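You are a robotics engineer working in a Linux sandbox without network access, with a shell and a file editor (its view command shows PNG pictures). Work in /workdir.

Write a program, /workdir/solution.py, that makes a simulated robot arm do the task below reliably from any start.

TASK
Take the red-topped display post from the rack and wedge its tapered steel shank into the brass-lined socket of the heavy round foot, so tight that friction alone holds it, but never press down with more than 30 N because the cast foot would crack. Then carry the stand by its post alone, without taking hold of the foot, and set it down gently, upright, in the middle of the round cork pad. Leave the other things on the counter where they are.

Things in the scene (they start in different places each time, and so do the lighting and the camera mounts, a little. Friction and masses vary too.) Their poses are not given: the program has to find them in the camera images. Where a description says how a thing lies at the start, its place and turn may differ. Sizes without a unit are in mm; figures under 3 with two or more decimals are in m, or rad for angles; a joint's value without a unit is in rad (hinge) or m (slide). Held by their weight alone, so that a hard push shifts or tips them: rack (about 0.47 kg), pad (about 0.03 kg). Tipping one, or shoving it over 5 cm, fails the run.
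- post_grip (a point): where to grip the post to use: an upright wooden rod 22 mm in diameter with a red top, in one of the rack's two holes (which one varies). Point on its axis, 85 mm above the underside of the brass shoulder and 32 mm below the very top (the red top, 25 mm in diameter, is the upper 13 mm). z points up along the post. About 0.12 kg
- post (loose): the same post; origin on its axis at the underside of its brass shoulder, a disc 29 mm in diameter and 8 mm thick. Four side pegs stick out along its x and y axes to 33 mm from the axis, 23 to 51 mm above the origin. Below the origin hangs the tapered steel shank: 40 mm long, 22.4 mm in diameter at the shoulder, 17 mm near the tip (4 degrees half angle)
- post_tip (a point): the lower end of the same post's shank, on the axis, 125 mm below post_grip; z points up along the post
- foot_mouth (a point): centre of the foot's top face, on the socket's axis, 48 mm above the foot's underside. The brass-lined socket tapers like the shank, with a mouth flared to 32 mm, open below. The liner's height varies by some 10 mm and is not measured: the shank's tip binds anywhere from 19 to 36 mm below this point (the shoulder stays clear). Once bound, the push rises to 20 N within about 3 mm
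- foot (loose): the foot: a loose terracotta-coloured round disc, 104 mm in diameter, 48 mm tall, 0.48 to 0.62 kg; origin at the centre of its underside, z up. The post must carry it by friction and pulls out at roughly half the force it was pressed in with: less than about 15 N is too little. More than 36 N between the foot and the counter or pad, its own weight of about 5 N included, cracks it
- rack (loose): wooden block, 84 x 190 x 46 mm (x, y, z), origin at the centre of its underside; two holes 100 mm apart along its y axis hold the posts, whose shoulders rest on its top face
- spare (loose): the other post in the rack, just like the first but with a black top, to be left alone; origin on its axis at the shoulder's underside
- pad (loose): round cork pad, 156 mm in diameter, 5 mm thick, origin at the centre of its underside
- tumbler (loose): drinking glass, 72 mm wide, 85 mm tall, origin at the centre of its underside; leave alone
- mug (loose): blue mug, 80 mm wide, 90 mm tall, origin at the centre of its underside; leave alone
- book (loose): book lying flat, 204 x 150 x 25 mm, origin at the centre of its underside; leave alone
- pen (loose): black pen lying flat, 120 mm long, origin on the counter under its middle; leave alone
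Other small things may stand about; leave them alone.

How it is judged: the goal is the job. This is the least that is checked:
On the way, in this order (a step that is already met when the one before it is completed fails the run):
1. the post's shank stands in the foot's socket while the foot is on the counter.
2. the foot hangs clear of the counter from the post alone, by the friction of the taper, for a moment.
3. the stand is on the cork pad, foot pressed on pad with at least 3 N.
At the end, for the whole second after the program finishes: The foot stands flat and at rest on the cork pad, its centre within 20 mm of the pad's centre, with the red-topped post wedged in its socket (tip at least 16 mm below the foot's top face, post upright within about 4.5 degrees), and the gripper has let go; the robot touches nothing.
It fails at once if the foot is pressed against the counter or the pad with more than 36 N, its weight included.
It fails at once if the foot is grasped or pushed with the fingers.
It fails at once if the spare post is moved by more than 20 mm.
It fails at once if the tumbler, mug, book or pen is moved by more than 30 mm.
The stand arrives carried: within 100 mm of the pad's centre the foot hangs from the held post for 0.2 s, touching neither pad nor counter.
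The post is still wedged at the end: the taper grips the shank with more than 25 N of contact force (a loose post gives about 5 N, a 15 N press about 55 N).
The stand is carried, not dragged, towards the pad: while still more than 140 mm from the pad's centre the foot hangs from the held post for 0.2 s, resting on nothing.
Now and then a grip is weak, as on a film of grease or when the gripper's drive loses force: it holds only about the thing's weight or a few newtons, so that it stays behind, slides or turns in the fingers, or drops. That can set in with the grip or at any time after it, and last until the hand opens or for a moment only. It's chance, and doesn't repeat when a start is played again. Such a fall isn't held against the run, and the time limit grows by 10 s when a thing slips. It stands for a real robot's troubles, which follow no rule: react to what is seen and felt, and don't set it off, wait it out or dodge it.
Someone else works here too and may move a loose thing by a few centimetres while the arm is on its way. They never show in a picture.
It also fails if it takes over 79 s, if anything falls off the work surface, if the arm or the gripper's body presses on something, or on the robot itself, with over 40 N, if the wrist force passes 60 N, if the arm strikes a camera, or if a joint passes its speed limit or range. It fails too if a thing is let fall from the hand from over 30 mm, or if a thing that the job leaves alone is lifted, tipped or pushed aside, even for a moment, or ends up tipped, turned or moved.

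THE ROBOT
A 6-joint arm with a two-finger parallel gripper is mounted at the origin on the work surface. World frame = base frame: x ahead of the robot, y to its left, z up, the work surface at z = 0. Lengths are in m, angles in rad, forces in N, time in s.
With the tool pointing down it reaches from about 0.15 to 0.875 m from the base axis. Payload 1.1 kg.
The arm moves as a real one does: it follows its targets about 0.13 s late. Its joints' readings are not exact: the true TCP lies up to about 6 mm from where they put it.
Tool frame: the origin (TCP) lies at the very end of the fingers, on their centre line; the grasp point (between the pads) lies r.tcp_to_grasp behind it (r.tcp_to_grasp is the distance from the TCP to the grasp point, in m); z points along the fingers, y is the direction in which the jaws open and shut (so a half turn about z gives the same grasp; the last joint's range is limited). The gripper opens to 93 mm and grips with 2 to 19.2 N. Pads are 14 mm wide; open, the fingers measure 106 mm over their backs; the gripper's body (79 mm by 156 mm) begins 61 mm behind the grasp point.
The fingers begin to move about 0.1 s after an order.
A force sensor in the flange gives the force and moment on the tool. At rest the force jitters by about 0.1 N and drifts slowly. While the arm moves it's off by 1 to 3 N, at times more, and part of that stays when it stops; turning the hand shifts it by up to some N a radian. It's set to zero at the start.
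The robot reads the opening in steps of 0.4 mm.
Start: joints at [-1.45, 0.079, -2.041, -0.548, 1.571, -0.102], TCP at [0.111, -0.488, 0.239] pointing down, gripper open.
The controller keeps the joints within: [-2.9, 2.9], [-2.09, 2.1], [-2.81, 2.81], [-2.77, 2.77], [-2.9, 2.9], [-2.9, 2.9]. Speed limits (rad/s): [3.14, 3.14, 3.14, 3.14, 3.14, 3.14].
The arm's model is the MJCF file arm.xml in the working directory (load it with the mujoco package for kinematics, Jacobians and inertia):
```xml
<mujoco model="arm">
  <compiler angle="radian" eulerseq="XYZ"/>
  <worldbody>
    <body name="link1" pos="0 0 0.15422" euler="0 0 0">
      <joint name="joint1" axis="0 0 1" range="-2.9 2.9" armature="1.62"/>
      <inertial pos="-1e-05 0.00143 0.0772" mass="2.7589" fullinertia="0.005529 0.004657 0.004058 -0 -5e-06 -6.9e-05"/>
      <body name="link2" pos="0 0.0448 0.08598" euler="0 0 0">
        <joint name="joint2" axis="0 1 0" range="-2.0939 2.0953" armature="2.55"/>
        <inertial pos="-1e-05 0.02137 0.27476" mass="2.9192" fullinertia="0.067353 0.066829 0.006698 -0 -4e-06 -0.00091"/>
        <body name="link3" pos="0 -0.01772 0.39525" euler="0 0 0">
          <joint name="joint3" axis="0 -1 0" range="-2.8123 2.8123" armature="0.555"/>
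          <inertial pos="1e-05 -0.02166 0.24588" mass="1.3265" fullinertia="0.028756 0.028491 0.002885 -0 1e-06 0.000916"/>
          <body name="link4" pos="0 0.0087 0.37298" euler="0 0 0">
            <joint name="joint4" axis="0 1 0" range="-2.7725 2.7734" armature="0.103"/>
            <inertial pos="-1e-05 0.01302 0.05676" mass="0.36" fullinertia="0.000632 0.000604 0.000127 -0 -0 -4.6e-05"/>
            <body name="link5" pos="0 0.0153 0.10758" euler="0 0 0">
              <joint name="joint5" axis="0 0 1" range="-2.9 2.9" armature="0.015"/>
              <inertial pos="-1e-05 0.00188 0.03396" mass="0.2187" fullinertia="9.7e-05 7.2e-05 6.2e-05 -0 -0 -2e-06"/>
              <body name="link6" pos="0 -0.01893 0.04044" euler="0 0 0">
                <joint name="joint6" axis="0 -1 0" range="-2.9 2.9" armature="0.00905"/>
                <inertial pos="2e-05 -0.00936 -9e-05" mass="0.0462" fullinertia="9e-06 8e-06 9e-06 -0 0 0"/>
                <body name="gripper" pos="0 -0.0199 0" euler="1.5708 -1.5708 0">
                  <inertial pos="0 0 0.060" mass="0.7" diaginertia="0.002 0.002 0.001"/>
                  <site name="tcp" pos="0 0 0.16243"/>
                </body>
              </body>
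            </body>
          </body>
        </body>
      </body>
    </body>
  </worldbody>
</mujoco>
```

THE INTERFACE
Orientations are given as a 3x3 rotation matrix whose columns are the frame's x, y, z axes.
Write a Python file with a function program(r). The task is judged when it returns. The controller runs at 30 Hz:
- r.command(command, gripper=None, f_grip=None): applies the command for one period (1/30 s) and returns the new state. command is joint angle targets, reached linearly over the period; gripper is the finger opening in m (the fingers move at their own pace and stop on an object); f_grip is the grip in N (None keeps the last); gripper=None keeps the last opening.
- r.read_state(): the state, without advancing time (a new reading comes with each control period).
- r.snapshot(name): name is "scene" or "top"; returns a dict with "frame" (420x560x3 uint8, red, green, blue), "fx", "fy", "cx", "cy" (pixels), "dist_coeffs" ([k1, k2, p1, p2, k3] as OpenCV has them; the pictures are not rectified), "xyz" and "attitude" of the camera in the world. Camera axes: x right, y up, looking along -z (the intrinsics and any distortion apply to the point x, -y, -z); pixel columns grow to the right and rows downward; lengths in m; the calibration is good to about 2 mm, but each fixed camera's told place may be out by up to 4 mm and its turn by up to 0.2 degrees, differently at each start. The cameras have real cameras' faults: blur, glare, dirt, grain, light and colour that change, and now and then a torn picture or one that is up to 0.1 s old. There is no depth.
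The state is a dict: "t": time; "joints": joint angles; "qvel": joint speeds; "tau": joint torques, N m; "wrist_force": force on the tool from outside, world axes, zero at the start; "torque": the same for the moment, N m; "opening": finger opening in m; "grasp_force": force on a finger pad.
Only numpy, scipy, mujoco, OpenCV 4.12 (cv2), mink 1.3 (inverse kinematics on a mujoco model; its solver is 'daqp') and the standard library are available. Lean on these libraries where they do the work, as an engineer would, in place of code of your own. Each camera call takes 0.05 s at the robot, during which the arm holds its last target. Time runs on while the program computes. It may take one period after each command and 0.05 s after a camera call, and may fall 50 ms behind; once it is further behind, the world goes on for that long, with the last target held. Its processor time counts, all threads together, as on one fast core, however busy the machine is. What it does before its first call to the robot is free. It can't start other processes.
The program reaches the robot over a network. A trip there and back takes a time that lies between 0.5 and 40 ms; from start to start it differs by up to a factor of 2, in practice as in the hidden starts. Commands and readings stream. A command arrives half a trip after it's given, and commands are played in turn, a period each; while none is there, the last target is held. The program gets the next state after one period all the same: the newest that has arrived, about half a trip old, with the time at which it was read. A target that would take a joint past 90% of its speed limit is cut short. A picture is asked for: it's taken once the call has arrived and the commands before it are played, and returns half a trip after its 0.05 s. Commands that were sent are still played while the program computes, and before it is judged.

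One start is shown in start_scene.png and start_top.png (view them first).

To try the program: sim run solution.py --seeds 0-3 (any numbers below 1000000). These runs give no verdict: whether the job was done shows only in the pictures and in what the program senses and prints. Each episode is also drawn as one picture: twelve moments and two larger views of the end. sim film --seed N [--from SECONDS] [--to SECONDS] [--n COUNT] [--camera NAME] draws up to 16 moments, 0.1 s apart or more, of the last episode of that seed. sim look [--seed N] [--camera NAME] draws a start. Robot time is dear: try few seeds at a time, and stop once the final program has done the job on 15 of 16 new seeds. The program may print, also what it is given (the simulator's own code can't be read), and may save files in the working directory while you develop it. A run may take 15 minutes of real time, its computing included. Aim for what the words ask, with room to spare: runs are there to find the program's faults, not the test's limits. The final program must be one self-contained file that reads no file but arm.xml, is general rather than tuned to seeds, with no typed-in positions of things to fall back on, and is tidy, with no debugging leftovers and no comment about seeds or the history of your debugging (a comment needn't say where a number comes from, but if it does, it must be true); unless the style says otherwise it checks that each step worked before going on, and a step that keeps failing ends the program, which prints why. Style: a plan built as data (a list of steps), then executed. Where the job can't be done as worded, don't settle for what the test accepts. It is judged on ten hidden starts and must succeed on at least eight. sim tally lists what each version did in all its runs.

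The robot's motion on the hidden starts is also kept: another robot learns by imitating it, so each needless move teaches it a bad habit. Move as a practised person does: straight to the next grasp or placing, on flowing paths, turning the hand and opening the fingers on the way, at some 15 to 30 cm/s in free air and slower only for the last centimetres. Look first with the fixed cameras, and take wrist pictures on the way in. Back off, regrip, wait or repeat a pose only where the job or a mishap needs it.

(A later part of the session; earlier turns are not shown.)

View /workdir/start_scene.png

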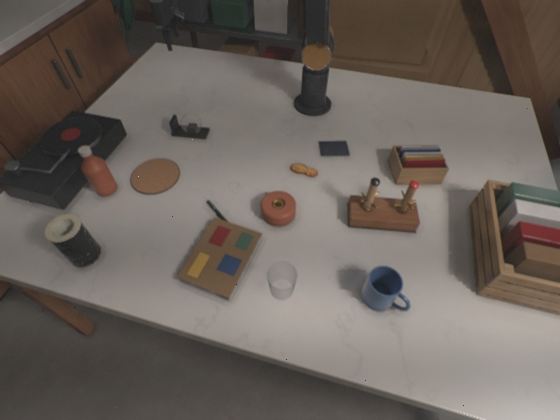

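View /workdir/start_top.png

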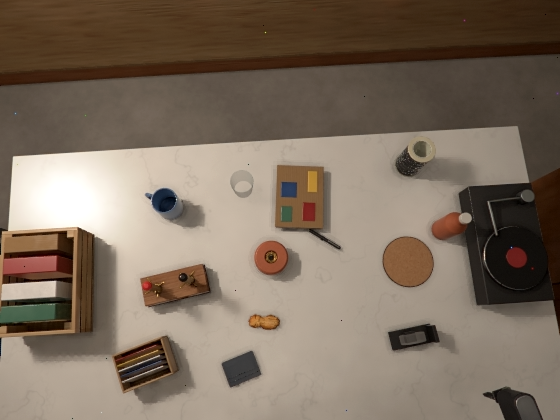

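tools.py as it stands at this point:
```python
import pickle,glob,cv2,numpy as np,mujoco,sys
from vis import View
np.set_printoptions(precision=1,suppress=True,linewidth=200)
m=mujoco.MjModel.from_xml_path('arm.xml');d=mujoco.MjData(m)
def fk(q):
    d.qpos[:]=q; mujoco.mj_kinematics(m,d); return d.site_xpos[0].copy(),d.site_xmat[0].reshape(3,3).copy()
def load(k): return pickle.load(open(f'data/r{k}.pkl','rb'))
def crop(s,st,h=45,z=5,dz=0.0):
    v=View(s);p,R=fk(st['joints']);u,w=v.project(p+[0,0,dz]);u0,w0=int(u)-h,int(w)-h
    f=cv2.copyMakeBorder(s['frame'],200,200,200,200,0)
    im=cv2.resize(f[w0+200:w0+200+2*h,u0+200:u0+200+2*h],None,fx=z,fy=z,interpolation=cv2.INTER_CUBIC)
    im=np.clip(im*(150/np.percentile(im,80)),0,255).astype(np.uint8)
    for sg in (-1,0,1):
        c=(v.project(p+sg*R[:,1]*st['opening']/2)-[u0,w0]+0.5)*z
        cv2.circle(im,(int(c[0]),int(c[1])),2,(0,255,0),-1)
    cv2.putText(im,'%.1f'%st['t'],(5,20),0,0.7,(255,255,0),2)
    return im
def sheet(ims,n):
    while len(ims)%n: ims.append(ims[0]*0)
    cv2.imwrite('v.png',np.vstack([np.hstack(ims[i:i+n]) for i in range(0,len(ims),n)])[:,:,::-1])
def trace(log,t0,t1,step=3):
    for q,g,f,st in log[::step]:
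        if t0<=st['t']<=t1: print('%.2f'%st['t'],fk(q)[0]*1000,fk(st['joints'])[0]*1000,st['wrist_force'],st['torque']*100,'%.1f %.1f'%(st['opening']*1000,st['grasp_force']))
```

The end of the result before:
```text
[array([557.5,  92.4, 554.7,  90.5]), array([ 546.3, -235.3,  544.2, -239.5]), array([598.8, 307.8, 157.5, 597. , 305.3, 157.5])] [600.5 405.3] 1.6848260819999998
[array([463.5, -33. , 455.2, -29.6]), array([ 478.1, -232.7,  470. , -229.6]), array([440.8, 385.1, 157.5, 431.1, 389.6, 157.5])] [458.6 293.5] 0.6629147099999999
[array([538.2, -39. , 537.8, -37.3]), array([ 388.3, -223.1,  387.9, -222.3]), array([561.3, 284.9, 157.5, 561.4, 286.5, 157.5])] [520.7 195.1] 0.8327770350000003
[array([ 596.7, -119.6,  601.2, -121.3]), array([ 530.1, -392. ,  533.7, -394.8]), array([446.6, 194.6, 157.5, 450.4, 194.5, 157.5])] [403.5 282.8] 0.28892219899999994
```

```bash
cd /workdir; cat solution.py rec.py > run.py; sim run run.py --seeds 0-1; python -c "
import cProfile,pstats
cProfile.run(open('t.py').read(),'p.out');pstats.Stats('p.out').sort_stats('tottime').print_stats(8)" | tail -22
```

```text
seed 0: ran (17.75 s, 0.33 s of it while the program computed)
  peaks (forces smoothed over 0.04 s; joint_speed as a share of its limit): {'wrist_N': 22.41, 'joint_speed': 0.26}
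  printed:
    [0.00] gaps [-0.4313  1.7092 -0.4189  0.8237  0.0582  1.534 ]
    [0.00] foot [ 0.5378 -0.0374] pad [ 0.388  -0.2221] cap [0.5612 0.2864] spare [0.5206 0.1951]
    [4.28] hand [-16.8425   5.2923] 0.75
    [4.28] hand [2.4078 6.0055] 0.8541666666666666
    [4.28] offset [-0.0608  2.5217  6.0139]
    [4.28] cap moved [-0.0909 -0.1564 -0.    ]
    [5.72] grip 0.021384 19.174823777284473 [0.3279 0.0586 0.5906]
    [8.08] held [ 3.3673  0.     87.7572] -0.4267350204303239 0.6688077
    [8.08] again [-0.1121 -0.3533] 0.875
    [11.73] pressed [-0.9757  1.4702 22.9551] 0.03430444275787527 0.03170065297617276 [-0.0005  0.    ]
    [12.53] weight [-0.1893  1.341  -6.1544]
    [14.20] weight [-0.3869  0.2317 -4.9513]
    [14.20] again [-0.572  -0.8705] 0.75
    [15.25] down -9.755242848741297e-05
    [16.35] (array([ 0.391 , -0.2236]), np.float64(0.5833333333333334)) [ 0.3898 -0.2259  0.1675]
    [16.35] Done: the stand is on the pad.
    log 65759
seed 1: ran (17.86 s, 0.27 s of it while the program computed)
  peaks (forces smoothed over 0.04 s; joint_speed as a share of its limit): {'wrist_N': 21.98, 'joint_speed': 0.33}
  printed:
    [0.00] gaps [-8.2891  3.4166 -8.1289  3.0878 -9.7604  4.5137]
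    [0.00] foot [ 0.4551 -0.0295] pad [ 0.4698 -0.2294] cap [0.4314 0.3893] spare [0.459  0.2932]
    [4.37] hand [-13.9891   9.3162] 0.8958333333333334
    [4.37] hand [-2.6409  7.6011] 0.8333333333333334
    [4.37] offset [-3.1986  6.0835  2.7117]
    [4.37] cap moved [ 1.1044 -0.5386 -0.    ]
    [5.78] grip 0.021384 19.196767508983612 [-0.6229  0.473  -0.2455]
    [8.55] held [-3.8192  0.     94.5507] 0.6737828363983998 0.46951166
    [8.55] again [-0.5764  0.2351] 0.9166666666666666
    [11.97] pressed [-0.7597 -1.6882 22.9521] 0.034130401678298894 0.03154808274383625 [-0.001  -0.0001]
    [12.78] weight [-0.1426 -0.2328 -4.3782]
    [14.28] weight [ 0.3117 -0.2617 -3.8292]
    [14.28] again [-0.9968  0.1307] 0.75
    [15.34] down 0.00039160812594032923
    [16.44] (array([ 0.4713, -0.2277]), np.float64(0.75)) [ 0.4691 -0.2283  0.1614]
    [16.44] Done: the stand is on the pad.
    log 98615
seed 0 drawn, picture: /workdir/pics/film_8_0.png
seed 1 drawn, picture: /workdir/pics/film_8_1.png
2 run
[array([557.5,  92.4, 554.7,  90.5]), array([ 546.3, -235.3,  544.2, -239.5]), array([598.8, 307.8, 157.5, 597. , 305.3, 157.5])] [600.5 405.3] 0.3590481489999999
[array([463.5, -33. , 455.2, -29.6]), array([ 478.1, -232.7,  470. , -229.6]), array([440.8, 385.1, 157.5, 431.1, 389.6, 157.5])] [458.6 293.5] 0.3628098729999998
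[array([538.2, -39. , 537.8, -37.3]), array([ 388.3, -223.1,  387.9, -222.3]), array([561.3, 284.9, 157.5, 561.4, 286.5, 157.5])] [520.7 195.1] 0.3556003109999999
[array([ 596.7, -119.6,  601.2, -121.3]), array([ 530.1, -392. ,  533.7, -394.8]), array([446.6, 194.6, 157.5, 450.4, 194.5, 157.5])] [403.5 282.8] 0.28618067199999997
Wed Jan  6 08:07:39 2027    p.out

         797832 function calls (780095 primitive calls) in 2.365 seconds

   Ordered by: internal time
   List reduced from 2794 to 8 due to restriction <8>

   ncalls  tottime  percall  cumtime  percall filename:lineno(function)
     1024    0.369    0.000    0.369    0.000 {warpAffine}
        8    0.156    0.020    0.156    0.020 {filter2D}
      144    0.150    0.001    0.160    0.001 /workdir/solution.py:102(project)
    99/96    0.099    0.001    0.104    0.001 {built-in method _imp.create_dynamic}
      570    0.077    0.000    0.077    0.000 {built-in method marshal.loads}
    99/77    0.074    0.001    0.200    0.003 {built-in method _imp.exec_dynamic}
       16    0.051    0.003    0.566    0.035 /workdir/solution.py:139(outline_map)
      144    0.047    0.000    0.047    0.000 {remap}
```

View /workdir/pics/film_8_1.png

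```bash
cd /workdir; python -c "
from tools import *
ims=[]
for k in (65759,98615):
  log,sh=load(k)
  ims+=[crop(s,st,dz=-0.04) for n,s,st in sh[2:] if n=='scene']
sheet(ims,4)
trace(log,5,17,3)"
```

View /workdir/v.png

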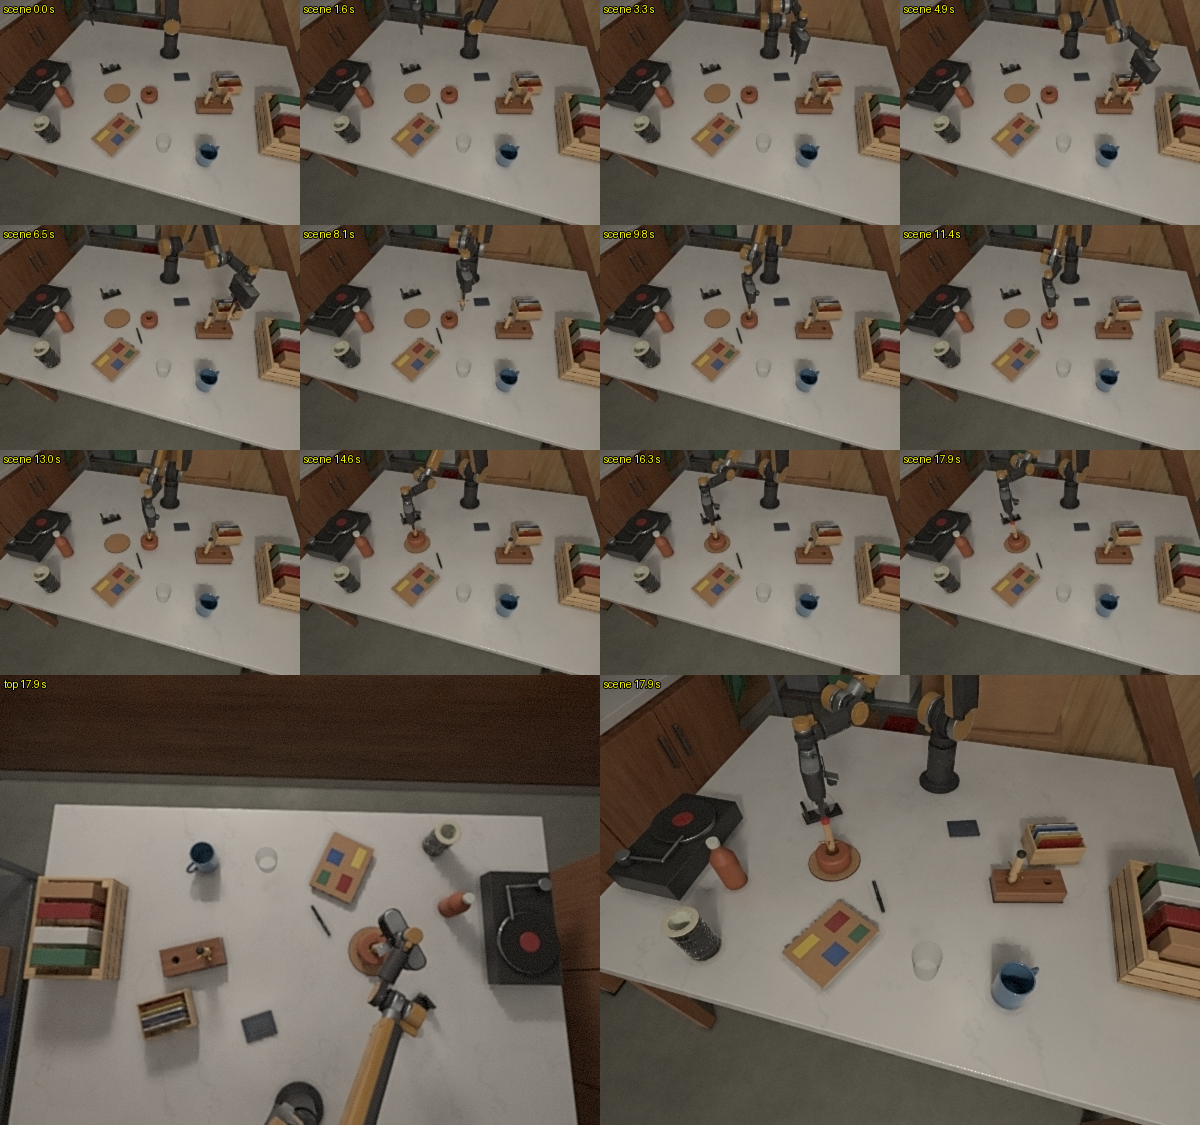

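```text
5.05 [434.6 383.2 138. ] [433.8 384.4 159.7] [-0.2  1.   0.2] [ 1.1 -1.3  1.9] 51.9 0.0
5.15 [434.6 383.2 124.2] [434.1 383.8 145.8] [1.2 0.8 1. ] [ 1.  -1.4  2.2] 51.9 0.0
5.25 [434.6 383.2 110.8] [434.2 383.6 132. ] [ 0.9  2.1 -1.1] [ 0.5 -1.2  1.8] 51.9 0.0
5.35 [434.6 383.2 103.1] [434.1 383.6 118.2] [ 0.9 -0.3  0.4] [ 0.7 -0.9  2.3] 51.9 0.0
5.45 [434.6 383.2 101.3] [433.7 383.3 106.8] [ 1.3  1.  -0.4] [ 0.1 -1.2  1.6] 51.9 0.0
5.55 [434.6 383.2 101.3] [433.9 383.2 101.8] [1.7 1.3 0.1] [ 0.7 -1.2  2.4] 51.9 0.0
5.65 [434.6 383.2 101.3] [434.4 383.4 101.4] [ 0.8  1.3 -0.1] [ 0.8 -1.5  0.8] 35.6 0.0
5.75 [434.6 383.2 101.3] [434.6 383.4 101.5] [0.6 1.5 0.1] [1.7 2.8 1.5] 21.4 19.2
5.85 [434.6 383.2 103. ] [434.6 383.4 101.5] [ 0.5  1.3 -0.1] [2.9 0.9 2.2] 21.4 19.2
5.95 [434.6 383.2 110.9] [434.6 383.3 101.5] [ 0.6  1.7 -0.1] [ 6.  -7.   0.3] 21.4 19.2
6.05 [434.6 383.2 125.9] [433.4 382.3 103.9] [ 2.2  1.  -1.5] [  9.6 -11.9   2.2] 21.4 19.2
6.15 [434.6 383.2 147.7] [433.2 382.1 114.9] [ 1.5  1.7 -2.2] [ 1.3 -1.4  1.9] 21.4 19.2
6.25 [434.6 383.2 167.7] [433.6 382.4 133.1] [ 1.1  2.5 -1. ] [ 2.3 -0.9  1.8] 21.4 19.2
6.35 [434.4 382.8 180.8] [434.2 382.8 154.8] [ 0.1  1.1 -1.9] [ 1.3 -0.8  0.9] 21.4 19.2
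6.45 [431.7 377.6 189.8] [434.4 383.  172.5] [ 1.9  1.4 -1.6] [ 4.  -1.3  1.9] 21.4 19.2
6.55 [425.3 365.3 196.5] [433.  380.4 183.8] [ 1.3  3.3 -0.9] [ 6.7 -2.2  2.8] 21.4 19.2
6.65 [415.2 345.8 199.8] [429.3 372.5 192.5] [ 1.5  1.6 -1. ] [ 7.5 -4.2  3.1] 21.4 19.2
6.75 [404.  323.6 200.3] [421.2 357.  197.6] [ 2.1  1.9 -0.4] [ 6.  -3.7  2.4] 21.4 19.2
6.85 [395.9 300.2 200.3] [410.6 336.4 199.8] [ 1.   2.6 -2.1] [ 3.  -0.6  2.4] 21.4 19.2
6.95 [391.9 275.9 200.3] [401.  313.9 200.4] [-1.3  2.3 -0.5] [1.7 1.  2.6] 21.4 19.2
7.05 [391.9 251.1 200.3] [394.7 290.2 200.6] [ 2.1  1.8 -1.9] [2.  1.8 3.5] 21.4 19.2
7.15 [395.7 226.6 200.3] [392.4 265.8 200.7] [ 0.5  4.  -1.2] [1.6 1.3 3.3] 21.4 19.2
7.25 [401.5 202.4 200.3] [394.  241.2 200.8] [ 0.5  1.2 -1.8] [0.6 1.3 1.8] 21.4 19.2
7.35 [407.2 178.2 200.3] [398.6 216.8 200.8] [-0.9  0.5 -0.7] [ 1.6 -0.4  1.1] 21.4 19.2
7.45 [413.  154.  200.3] [404.2 192.5 200.7] [1.6 1.9 0.7] [ 0.9 -0.8  1.6] 21.4 19.2
7.55 [418.8 129.8 200.3] [409.9 168.3 200.7] [ 0.2  0.2 -1. ] [ 1.7 -0.5  2.2] 21.4 19.2
7.65 [424.6 105.6 200.3] [415.7 144.1 200.7] [ 0.2  0.2 -0.9] [ 0.1 -1.   2.6] 21.4 19.2
7.75 [430.3  81.4 200.3] [421.5 119.9 200.7] [ 0.4 -0.2  0.5] [ 1.7 -1.8  2.2] 21.4 19.2
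7.85 [436.1  57.2 200.3] [427.2  95.7 200.7] [-0.1  2.8 -1.2] [ 1.1 -3.4  2.1] 21.4 19.2
7.95 [441.9  33.  200.3] [432.1  71.5 200.7] [2.5 1.9 0. ] [ 0.4 -0.2  3.1] 21.4 19.2
8.05 [447.6   8.8 199.7] [437.7  47.4 200.9] [-0.4  3.2 -2.5] [ 2.3 -0.8  1.1] 21.4 19.2
8.15 [452.5 -11.4 195.8] [443.6  23.3 200.8] [ 1.7  0.4 -0.8] [ 1.  -0.9  1. ] 21.4 19.2
8.25 [455.9 -25.8 188.1] [449.1   0.7 199. ] [-0.4  1.6 -0.8] [-2.5 -1.3  1.9] 21.4 19.2
8.35 [457.8 -33.6 176.9] [453.3 -17.1 193.5] [-0.2  1.1 -0.7] [-3.7 -1.8  0.9] 21.4 19.2
8.45 [458.2 -35.6 166.8] [457.1 -28.9 185.1] [ 2.2  1.2 -0.9] [-3.5 -4.4  2.2] 21.4 19.2
8.55 [458.3 -35.6 163.3] [458.2 -34.4 174.1] [ 0.8  1.6 -0.9] [-4.2 -2.3  1.5] 21.4 19.2
8.74 [458.3 -35.6 161.1] [458.2 -35.6 164.3] [ 1.3  1.1 -1.2] [ 0.2 -1.3  1.4] 21.4 19.2
8.84 [458.3 -35.6 156.5] [458.6 -35.7 163.2] [ 1.1  0.9 -0.2] [-0.7 -1.9  1.7] 21.4 19.2
8.94 [458.3 -35.6 150.8] [458.7 -35.7 160.1] [ 0.6  1.3 -1.3] [ 2.  -0.2  2.3] 21.4 19.2
9.04 [458.3 -35.6 146.4] [458.5 -35.6 154.4] [ 1.6  1.  -1.4] [ 1.1 -0.4  2.5] 21.4 19.2
9.14 [458.3 -35.6 144. ] [458.1 -35.5 148.8] [ 1.1  1.4 -0.4] [-0.5 -1.8  1.9] 21.4 19.2
9.24 [458.1 -35.6 142. ] [458.1 -35.5 145.1] [ 1.5  1.7 -0.8] [ 1.1 -1.2  2.5] 21.4 19.2
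9.34 [458.3 -35.6 140. ] [458.2 -35.5 143.1] [ 0.8  1.3 -0.7] [ 0.  -1.5  1.5] 21.4 19.2
9.44 [458.3 -35.6 138. ] [458.3 -35.5 141.2] [ 1.   1.1 -0.5] [-0.6 -2.   2.3] 21.4 19.2
9.54 [458.2 -35.6 136. ] [458.3 -35.5 139.2] [ 1.1  1.7 -0.6] [ 0.1 -2.2  2.1] 21.4 19.2
9.64 [458.  -35.6 134. ] [458.3 -35.5 137.2] [ 1.1  1.1 -0.7] [ 0.2 -1.7  2.8] 21.4 19.2
9.74 [458.1 -35.6 132. ] [458.2 -35.6 135.1] [1.  1.  0.5] [-10.4   6.5   2.1] 21.4 19.2
9.84 [457.6 -35.5 130. ] [458.2 -35.9 133.2] [ 0.5  0.  -0.1] [-25.   11.8   1.9] 21.4 19.2
9.94 [458.2 -35.6 128. ] [457.8 -35.9 131.1] [ 0.  -0.   0.1] [-30.4  18.    1.4] 21.4 19.2
10.04 [458.1 -35.6 126. ] [457.9 -35.8 129.2] [ 1.4  0.1 -0.2] [-22.1   9.7   2. ] 21.4 19.2
10.14 [458.  -35.6 124. ] [457.9 -35.9 127. ] [ 1.3 -0.3  0.1] [-27.7  13.5   2.9] 21.4 19.2
10.24 [458.  -35.6 122. ] [458.  -35.8 125. ] [ 0.9  0.1 -0.3] [-23.6  10.4   2.7] 21.4 19.2
10.34 [458.1 -35.6 120. ] [458.  -35.8 123.1] [ 1.2 -0.1 -0.4] [-25.5  10.8   2.2] 21.4 19.2
10.44 [458.1 -35.6 118. ] [458.  -35.8 121.1] [0.9 0.3 0.3] [-23.8  11.5   2.9] 21.4 19.2
10.54 [458.1 -35.6 116. ] [458.  -35.8 119.1] [ 0.5  0.3 -1. ] [-24.8  11.1   2.9] 21.4 19.2
10.64 [458.3 -35.6 114. ] [458.1 -35.8 117.1] [ 0.7 -0.1 -0.6] [-25.   13.5   2.3] 21.4 19.2
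10.74 [458.  -35.6 112. ] [458.3 -35.8 115.2] [0.7 0.2 0.3] [-24.7  19.4   3.2] 21.4 19.2
10.84 [457.7 -35.5 110. ] [458.3 -35.8 113.3] [0.2 0.7 1.8] [-25.4  25.3   3.8] 21.4 19.2
10.94 [457.2 -35.4 108.1] [458.4 -35.9 111.7] [-0.3  0.4  4.4] [-29.3  40.5   2.6] 21.4 19.2
11.04 [455.8 -35.2 106.5] [458.8 -36.  110.7] [-1.8 -0.   9.4] [-31.3  68.2   4.1] 21.4 19.2
11.14 [454.  -34.9 105.3] [459.  -36.  110.1] [-2.   0.2 13.1] [-29.6  82.2   4.5] 21.4 19.2
11.24 [452.7 -34.7 104.5] [458.8 -35.9 109.9] [-1.3  0.1 15.2] [-26.1  57.7   3.3] 21.4 19.2
11.34 [452.1 -34.6 103.8] [458.5 -35.8 109.7] [ 0.   0.2 16.5] [-23.3  27.5   4. ] 21.4 19.2
11.44 [451.7 -34.5 103.3] [458.3 -35.8 109.6] [ 1.  -0.4 17.5] [-23.8  12.2   4. ] 21.4 19.2
11.54 [451.5 -34.5 102.8] [458.3 -35.8 109.5] [ 1.1 -0.2 18.4] [-24.3   9.8   3.7] 21.4 19.2
11.64 [451.4 -34.5 102.4] [458.2 -35.7 109.5] [ 1.3 -0.3 18.5] [-22.1   6.7   4.2] 21.4 19.2
11.74 [451.2 -34.5 102. ] [458.3 -35.8 109.3] [ 1.3 -0.4 19.6] [-26.6  15.6   3.5] 21.4 19.2
11.84 [450.8 -34.4 101.7] [458.4 -35.8 109.2] [ 0.1 -0.7 21.5] [-27.1  27.9   3.6] 21.4 19.2
11.94 [450.3 -34.3 101.6] [458.4 -35.8 109.2] [ 0.2 -0.6 21.9] [-26.2  25.9   4.2] 21.4 19.2
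12.04 [451.7 -34.6 103. ] [458.3 -35.8 109.1] [ 1.  -0.7 21.6] [-25.9  16.    3.6] 21.4 19.2
12.14 [453.8 -35.  105.3] [458.3 -35.8 109.1] [ 0.6 -0.6 21.6] [-26.   15.5   3.5] 21.4 19.2
12.24 [455.9 -35.4 107.6] [458.3 -35.8 109.1] [ 0.9 -0.6 17.9] [-26.9  10.9   2.8] 21.4 19.2
12.34 [457.3 -35.7 110.4] [458.2 -35.7 109.2] [ 1.6 -0.8 11.1] [-26.2  -2.    3.3] 21.4 19.2
12.44 [457.3 -35.7 115.3] [457.9 -35.6 109.3] [ 3.1 -1.   2.5] [-27.2 -37.4   2.6] 21.4 19.2
12.54 [457.3 -35.7 121.3] [455.4 -34.9 109.7] [ 1.   0.9 -6.2] [-7.  -2.1  2.3] 21.4 19.2
12.64 [457.3 -35.7 127.2] [454.1 -34.6 114.1] [ 0.8  1.6 -6.2] [1.8 5.2 3.5] 21.4 19.2
12.74 [457.3 -35.7 133.2] [455.5 -35.  121.6] [ 0.5  0.5 -5.1] [-0.7 -5.1  2.8] 21.4 19.2
12.84 [457.3 -36.5 138.6] [456.4 -35.3 128.7] [ 1.8  1.5 -5.8] [ 0.2 -3.3  3.2] 21.4 19.2
12.94 [457.8 -41.7 142.9] [456.8 -35.5 135. ] [ 1.8  2.3 -5.6] [ 4.8 -2.5  2.5] 21.4 19.2
13.04 [458.6 -52.2 145.7] [457.3 -38.1 140.2] [ 0.8  2.4 -5.3] [11.  -0.   2.6] 21.4 19.2
13.14 [459.8 -67.4 147. ] [458.1 -45.8 144. ] [ 1.   3.6 -5.1] [10.9 -0.8  2.1] 21.4 19.2
13.24 [461.3 -86.4 147.2] [459.1 -58.7 146.5] [ 2.5  2.9 -6.2] [9.3 1.4 3.4] 21.4 19.2
13.34 [ 462.8 -106.   147.2] [460.8 -75.8 148.3] [ 2.3  1.2 -6.3] [ 4.  -3.3  2.1] 21.4 19.2
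13.44 [ 464.3 -125.6  147.2] [462.2 -95.  148.5] [-0.2  0.8 -6.7] [ 2.4 -0.6  3.4] 21.4 19.2
13.54 [ 465.9 -145.1  147.2] [ 463.6 -114.6  148.4] [ 0.5  1.8 -5.6] [ 1.1 -0.6  2.5] 21.4 19.2
13.64 [ 467.4 -164.7  147.2] [ 465.1 -134.2  148.4] [ 1.6  1.6 -6.8] [ 0.3 -1.8  2.3] 21.4 19.2
13.74 [ 468.9 -184.2  147.2] [ 466.6 -153.8  148.4] [ 2.1  0.9 -5.1] [-0.1 -0.8  2.6] 21.4 19.2
13.84 [ 470.4 -203.3  147. ] [ 468.1 -173.3  148.4] [ 1.5  1.5 -7.3] [ 0.5 -1.   0.8] 21.4 19.2
13.94 [ 471.6 -218.6  145.8] [ 469.6 -192.8  148.4] [ 1.   1.8 -5.9] [-2.7 -1.6  1.8] 21.4 19.2
14.04 [ 472.5 -229.3  142.9] [ 470.9 -210.3  147.7] [ 1.6  0.2 -4.8] [-8.3 -3.5  3.2] 21.4 19.2
14.14 [ 472.9 -234.6  138.8] [ 471.8 -223.5  145.3] [ 1.5  1.1 -5.1] [-12.1  -4.1   2.2] 21.4 19.2
14.24 [ 473.  -235.4  135.9] [ 472.3 -231.5  141.2] [ 1.1  0.7 -4.7] [-9.7 -1.3  2.9] 21.4 19.2
14.44 [ 473.  -235.5  133.9] [ 472.7 -235.   135.2] [ 0.7  1.7 -6.7] [ 1.1 -1.7  1.5] 21.4 19.2
14.54 [ 473.  -235.5  130.4] [ 473.2 -235.3  135. ] [ 1.   1.9 -5.7] [ 0.5 -2.   2.5] 21.4 19.2
14.64 [ 473.  -235.5  125.7] [ 474.  -235.7  133.6] [ 1.1  1.8 -4.5] [ 0.3 -3.6  2. ] 21.4 19.2
14.74 [ 473.  -235.5  122.2] [ 473.9 -235.7  129.3] [ 1.3  0.8 -5.1] [-1.8 -2.9  3.1] 21.4 19.2
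14.84 [ 473.  -235.5  120.2] [ 473.2 -235.4  124.2] [ 1.3  2.  -5.6] [1.2 0.4 2.3] 21.4 19.2
14.94 [ 473.  -235.5  118.2] [ 473.  -235.4  121.2] [ 0.4  1.2 -5.9] [ 0.1 -0.9  1.7] 21.4 19.2
15.04 [ 473.  -235.5  116.2] [ 473.1 -235.6  119.4] [ 1.1  0.9 -5.7] [-1.2 -2.1  2.4] 21.4 19.2
15.14 [ 473.  -235.5  114.2] [ 473.1 -235.6  117.5] [ 1.1  0.5 -5.2] [-1.6 -1.7  1.9] 21.4 19.2
15.24 [ 473.  -235.5  112.2] [ 473.1 -235.5  115.5] [ 1.3  1.4 -6.3] [-0.2 -0.9  1.7] 21.4 19.2
15.34 [ 473.  -235.5  110.2] [ 473.8 -236.   114.5] [-0.6  2.3  2. ] [21.6 43.   0.6] 21.4 19.2
15.44 [ 473.  -235.5  110.2] [ 474.8 -236.7  114.4] [-2.8  3.4 11.6] [38.4 97.2  1.4] 21.4 19.2
15.54 [ 473.  -235.5  110.2] [ 474.7 -236.5  113.2] [0.9 1.2 0.1] [ 0.6 -0.8  2.5] 29.7 0.0
15.64 [ 473.  -235.5  112. ] [ 474.1 -236.2  111.7] [ 0.6  0.9 -0.2] [ 1.7 -1.7  1.7] 48.3 0.1
15.74 [ 473.  -235.5  119.6] [ 473.8 -236.   111.4] [1.  0.9 1.5] [-11.7  -8.4   0.5] 51.5 1.0
15.84 [ 473.  -235.5  133.3] [ 471.9 -234.9  113.3] [ 0.7  0.7 -1.3] [2.5 0.5 1.1] 51.9 0.0
15.94 [ 473.  -235.5  148. ] [ 471.7 -234.8  123.5] [ 2.4  0.4 -0.7] [ 0.8 -0.2  2.9] 51.9 0.0
16.04 [ 473.  -235.5  162.6] [ 472.3 -235.1  138.1] [ 1.1  0.9 -1.4] [ 2.  -1.8  2.7] 51.9 0.0
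16.14 [ 473.  -235.5  177.3] [ 472.4 -235.2  152.9] [ 0.1  0.8 -0.8] [ 1.  -1.   1.6] 51.9 0.0
16.24 [ 473.  -235.5  191.8] [ 472.5 -235.2  167.7] [ 1.1  3.  -0.8] [ 2.2 -0.9  2.2] 51.9 0.0
16.34 [ 473.  -235.5  201.8] [ 472.5 -235.3  182.3] [0.7 1.  0.2] [ 0.6 -0.6  2.2] 51.9 0.0
16.44 [ 473.  -235.5  205.2] [ 472.8 -235.4  195.2] [0.8 1.9 0.2] [ 2.  -1.   1.3] 51.9 0.0
```

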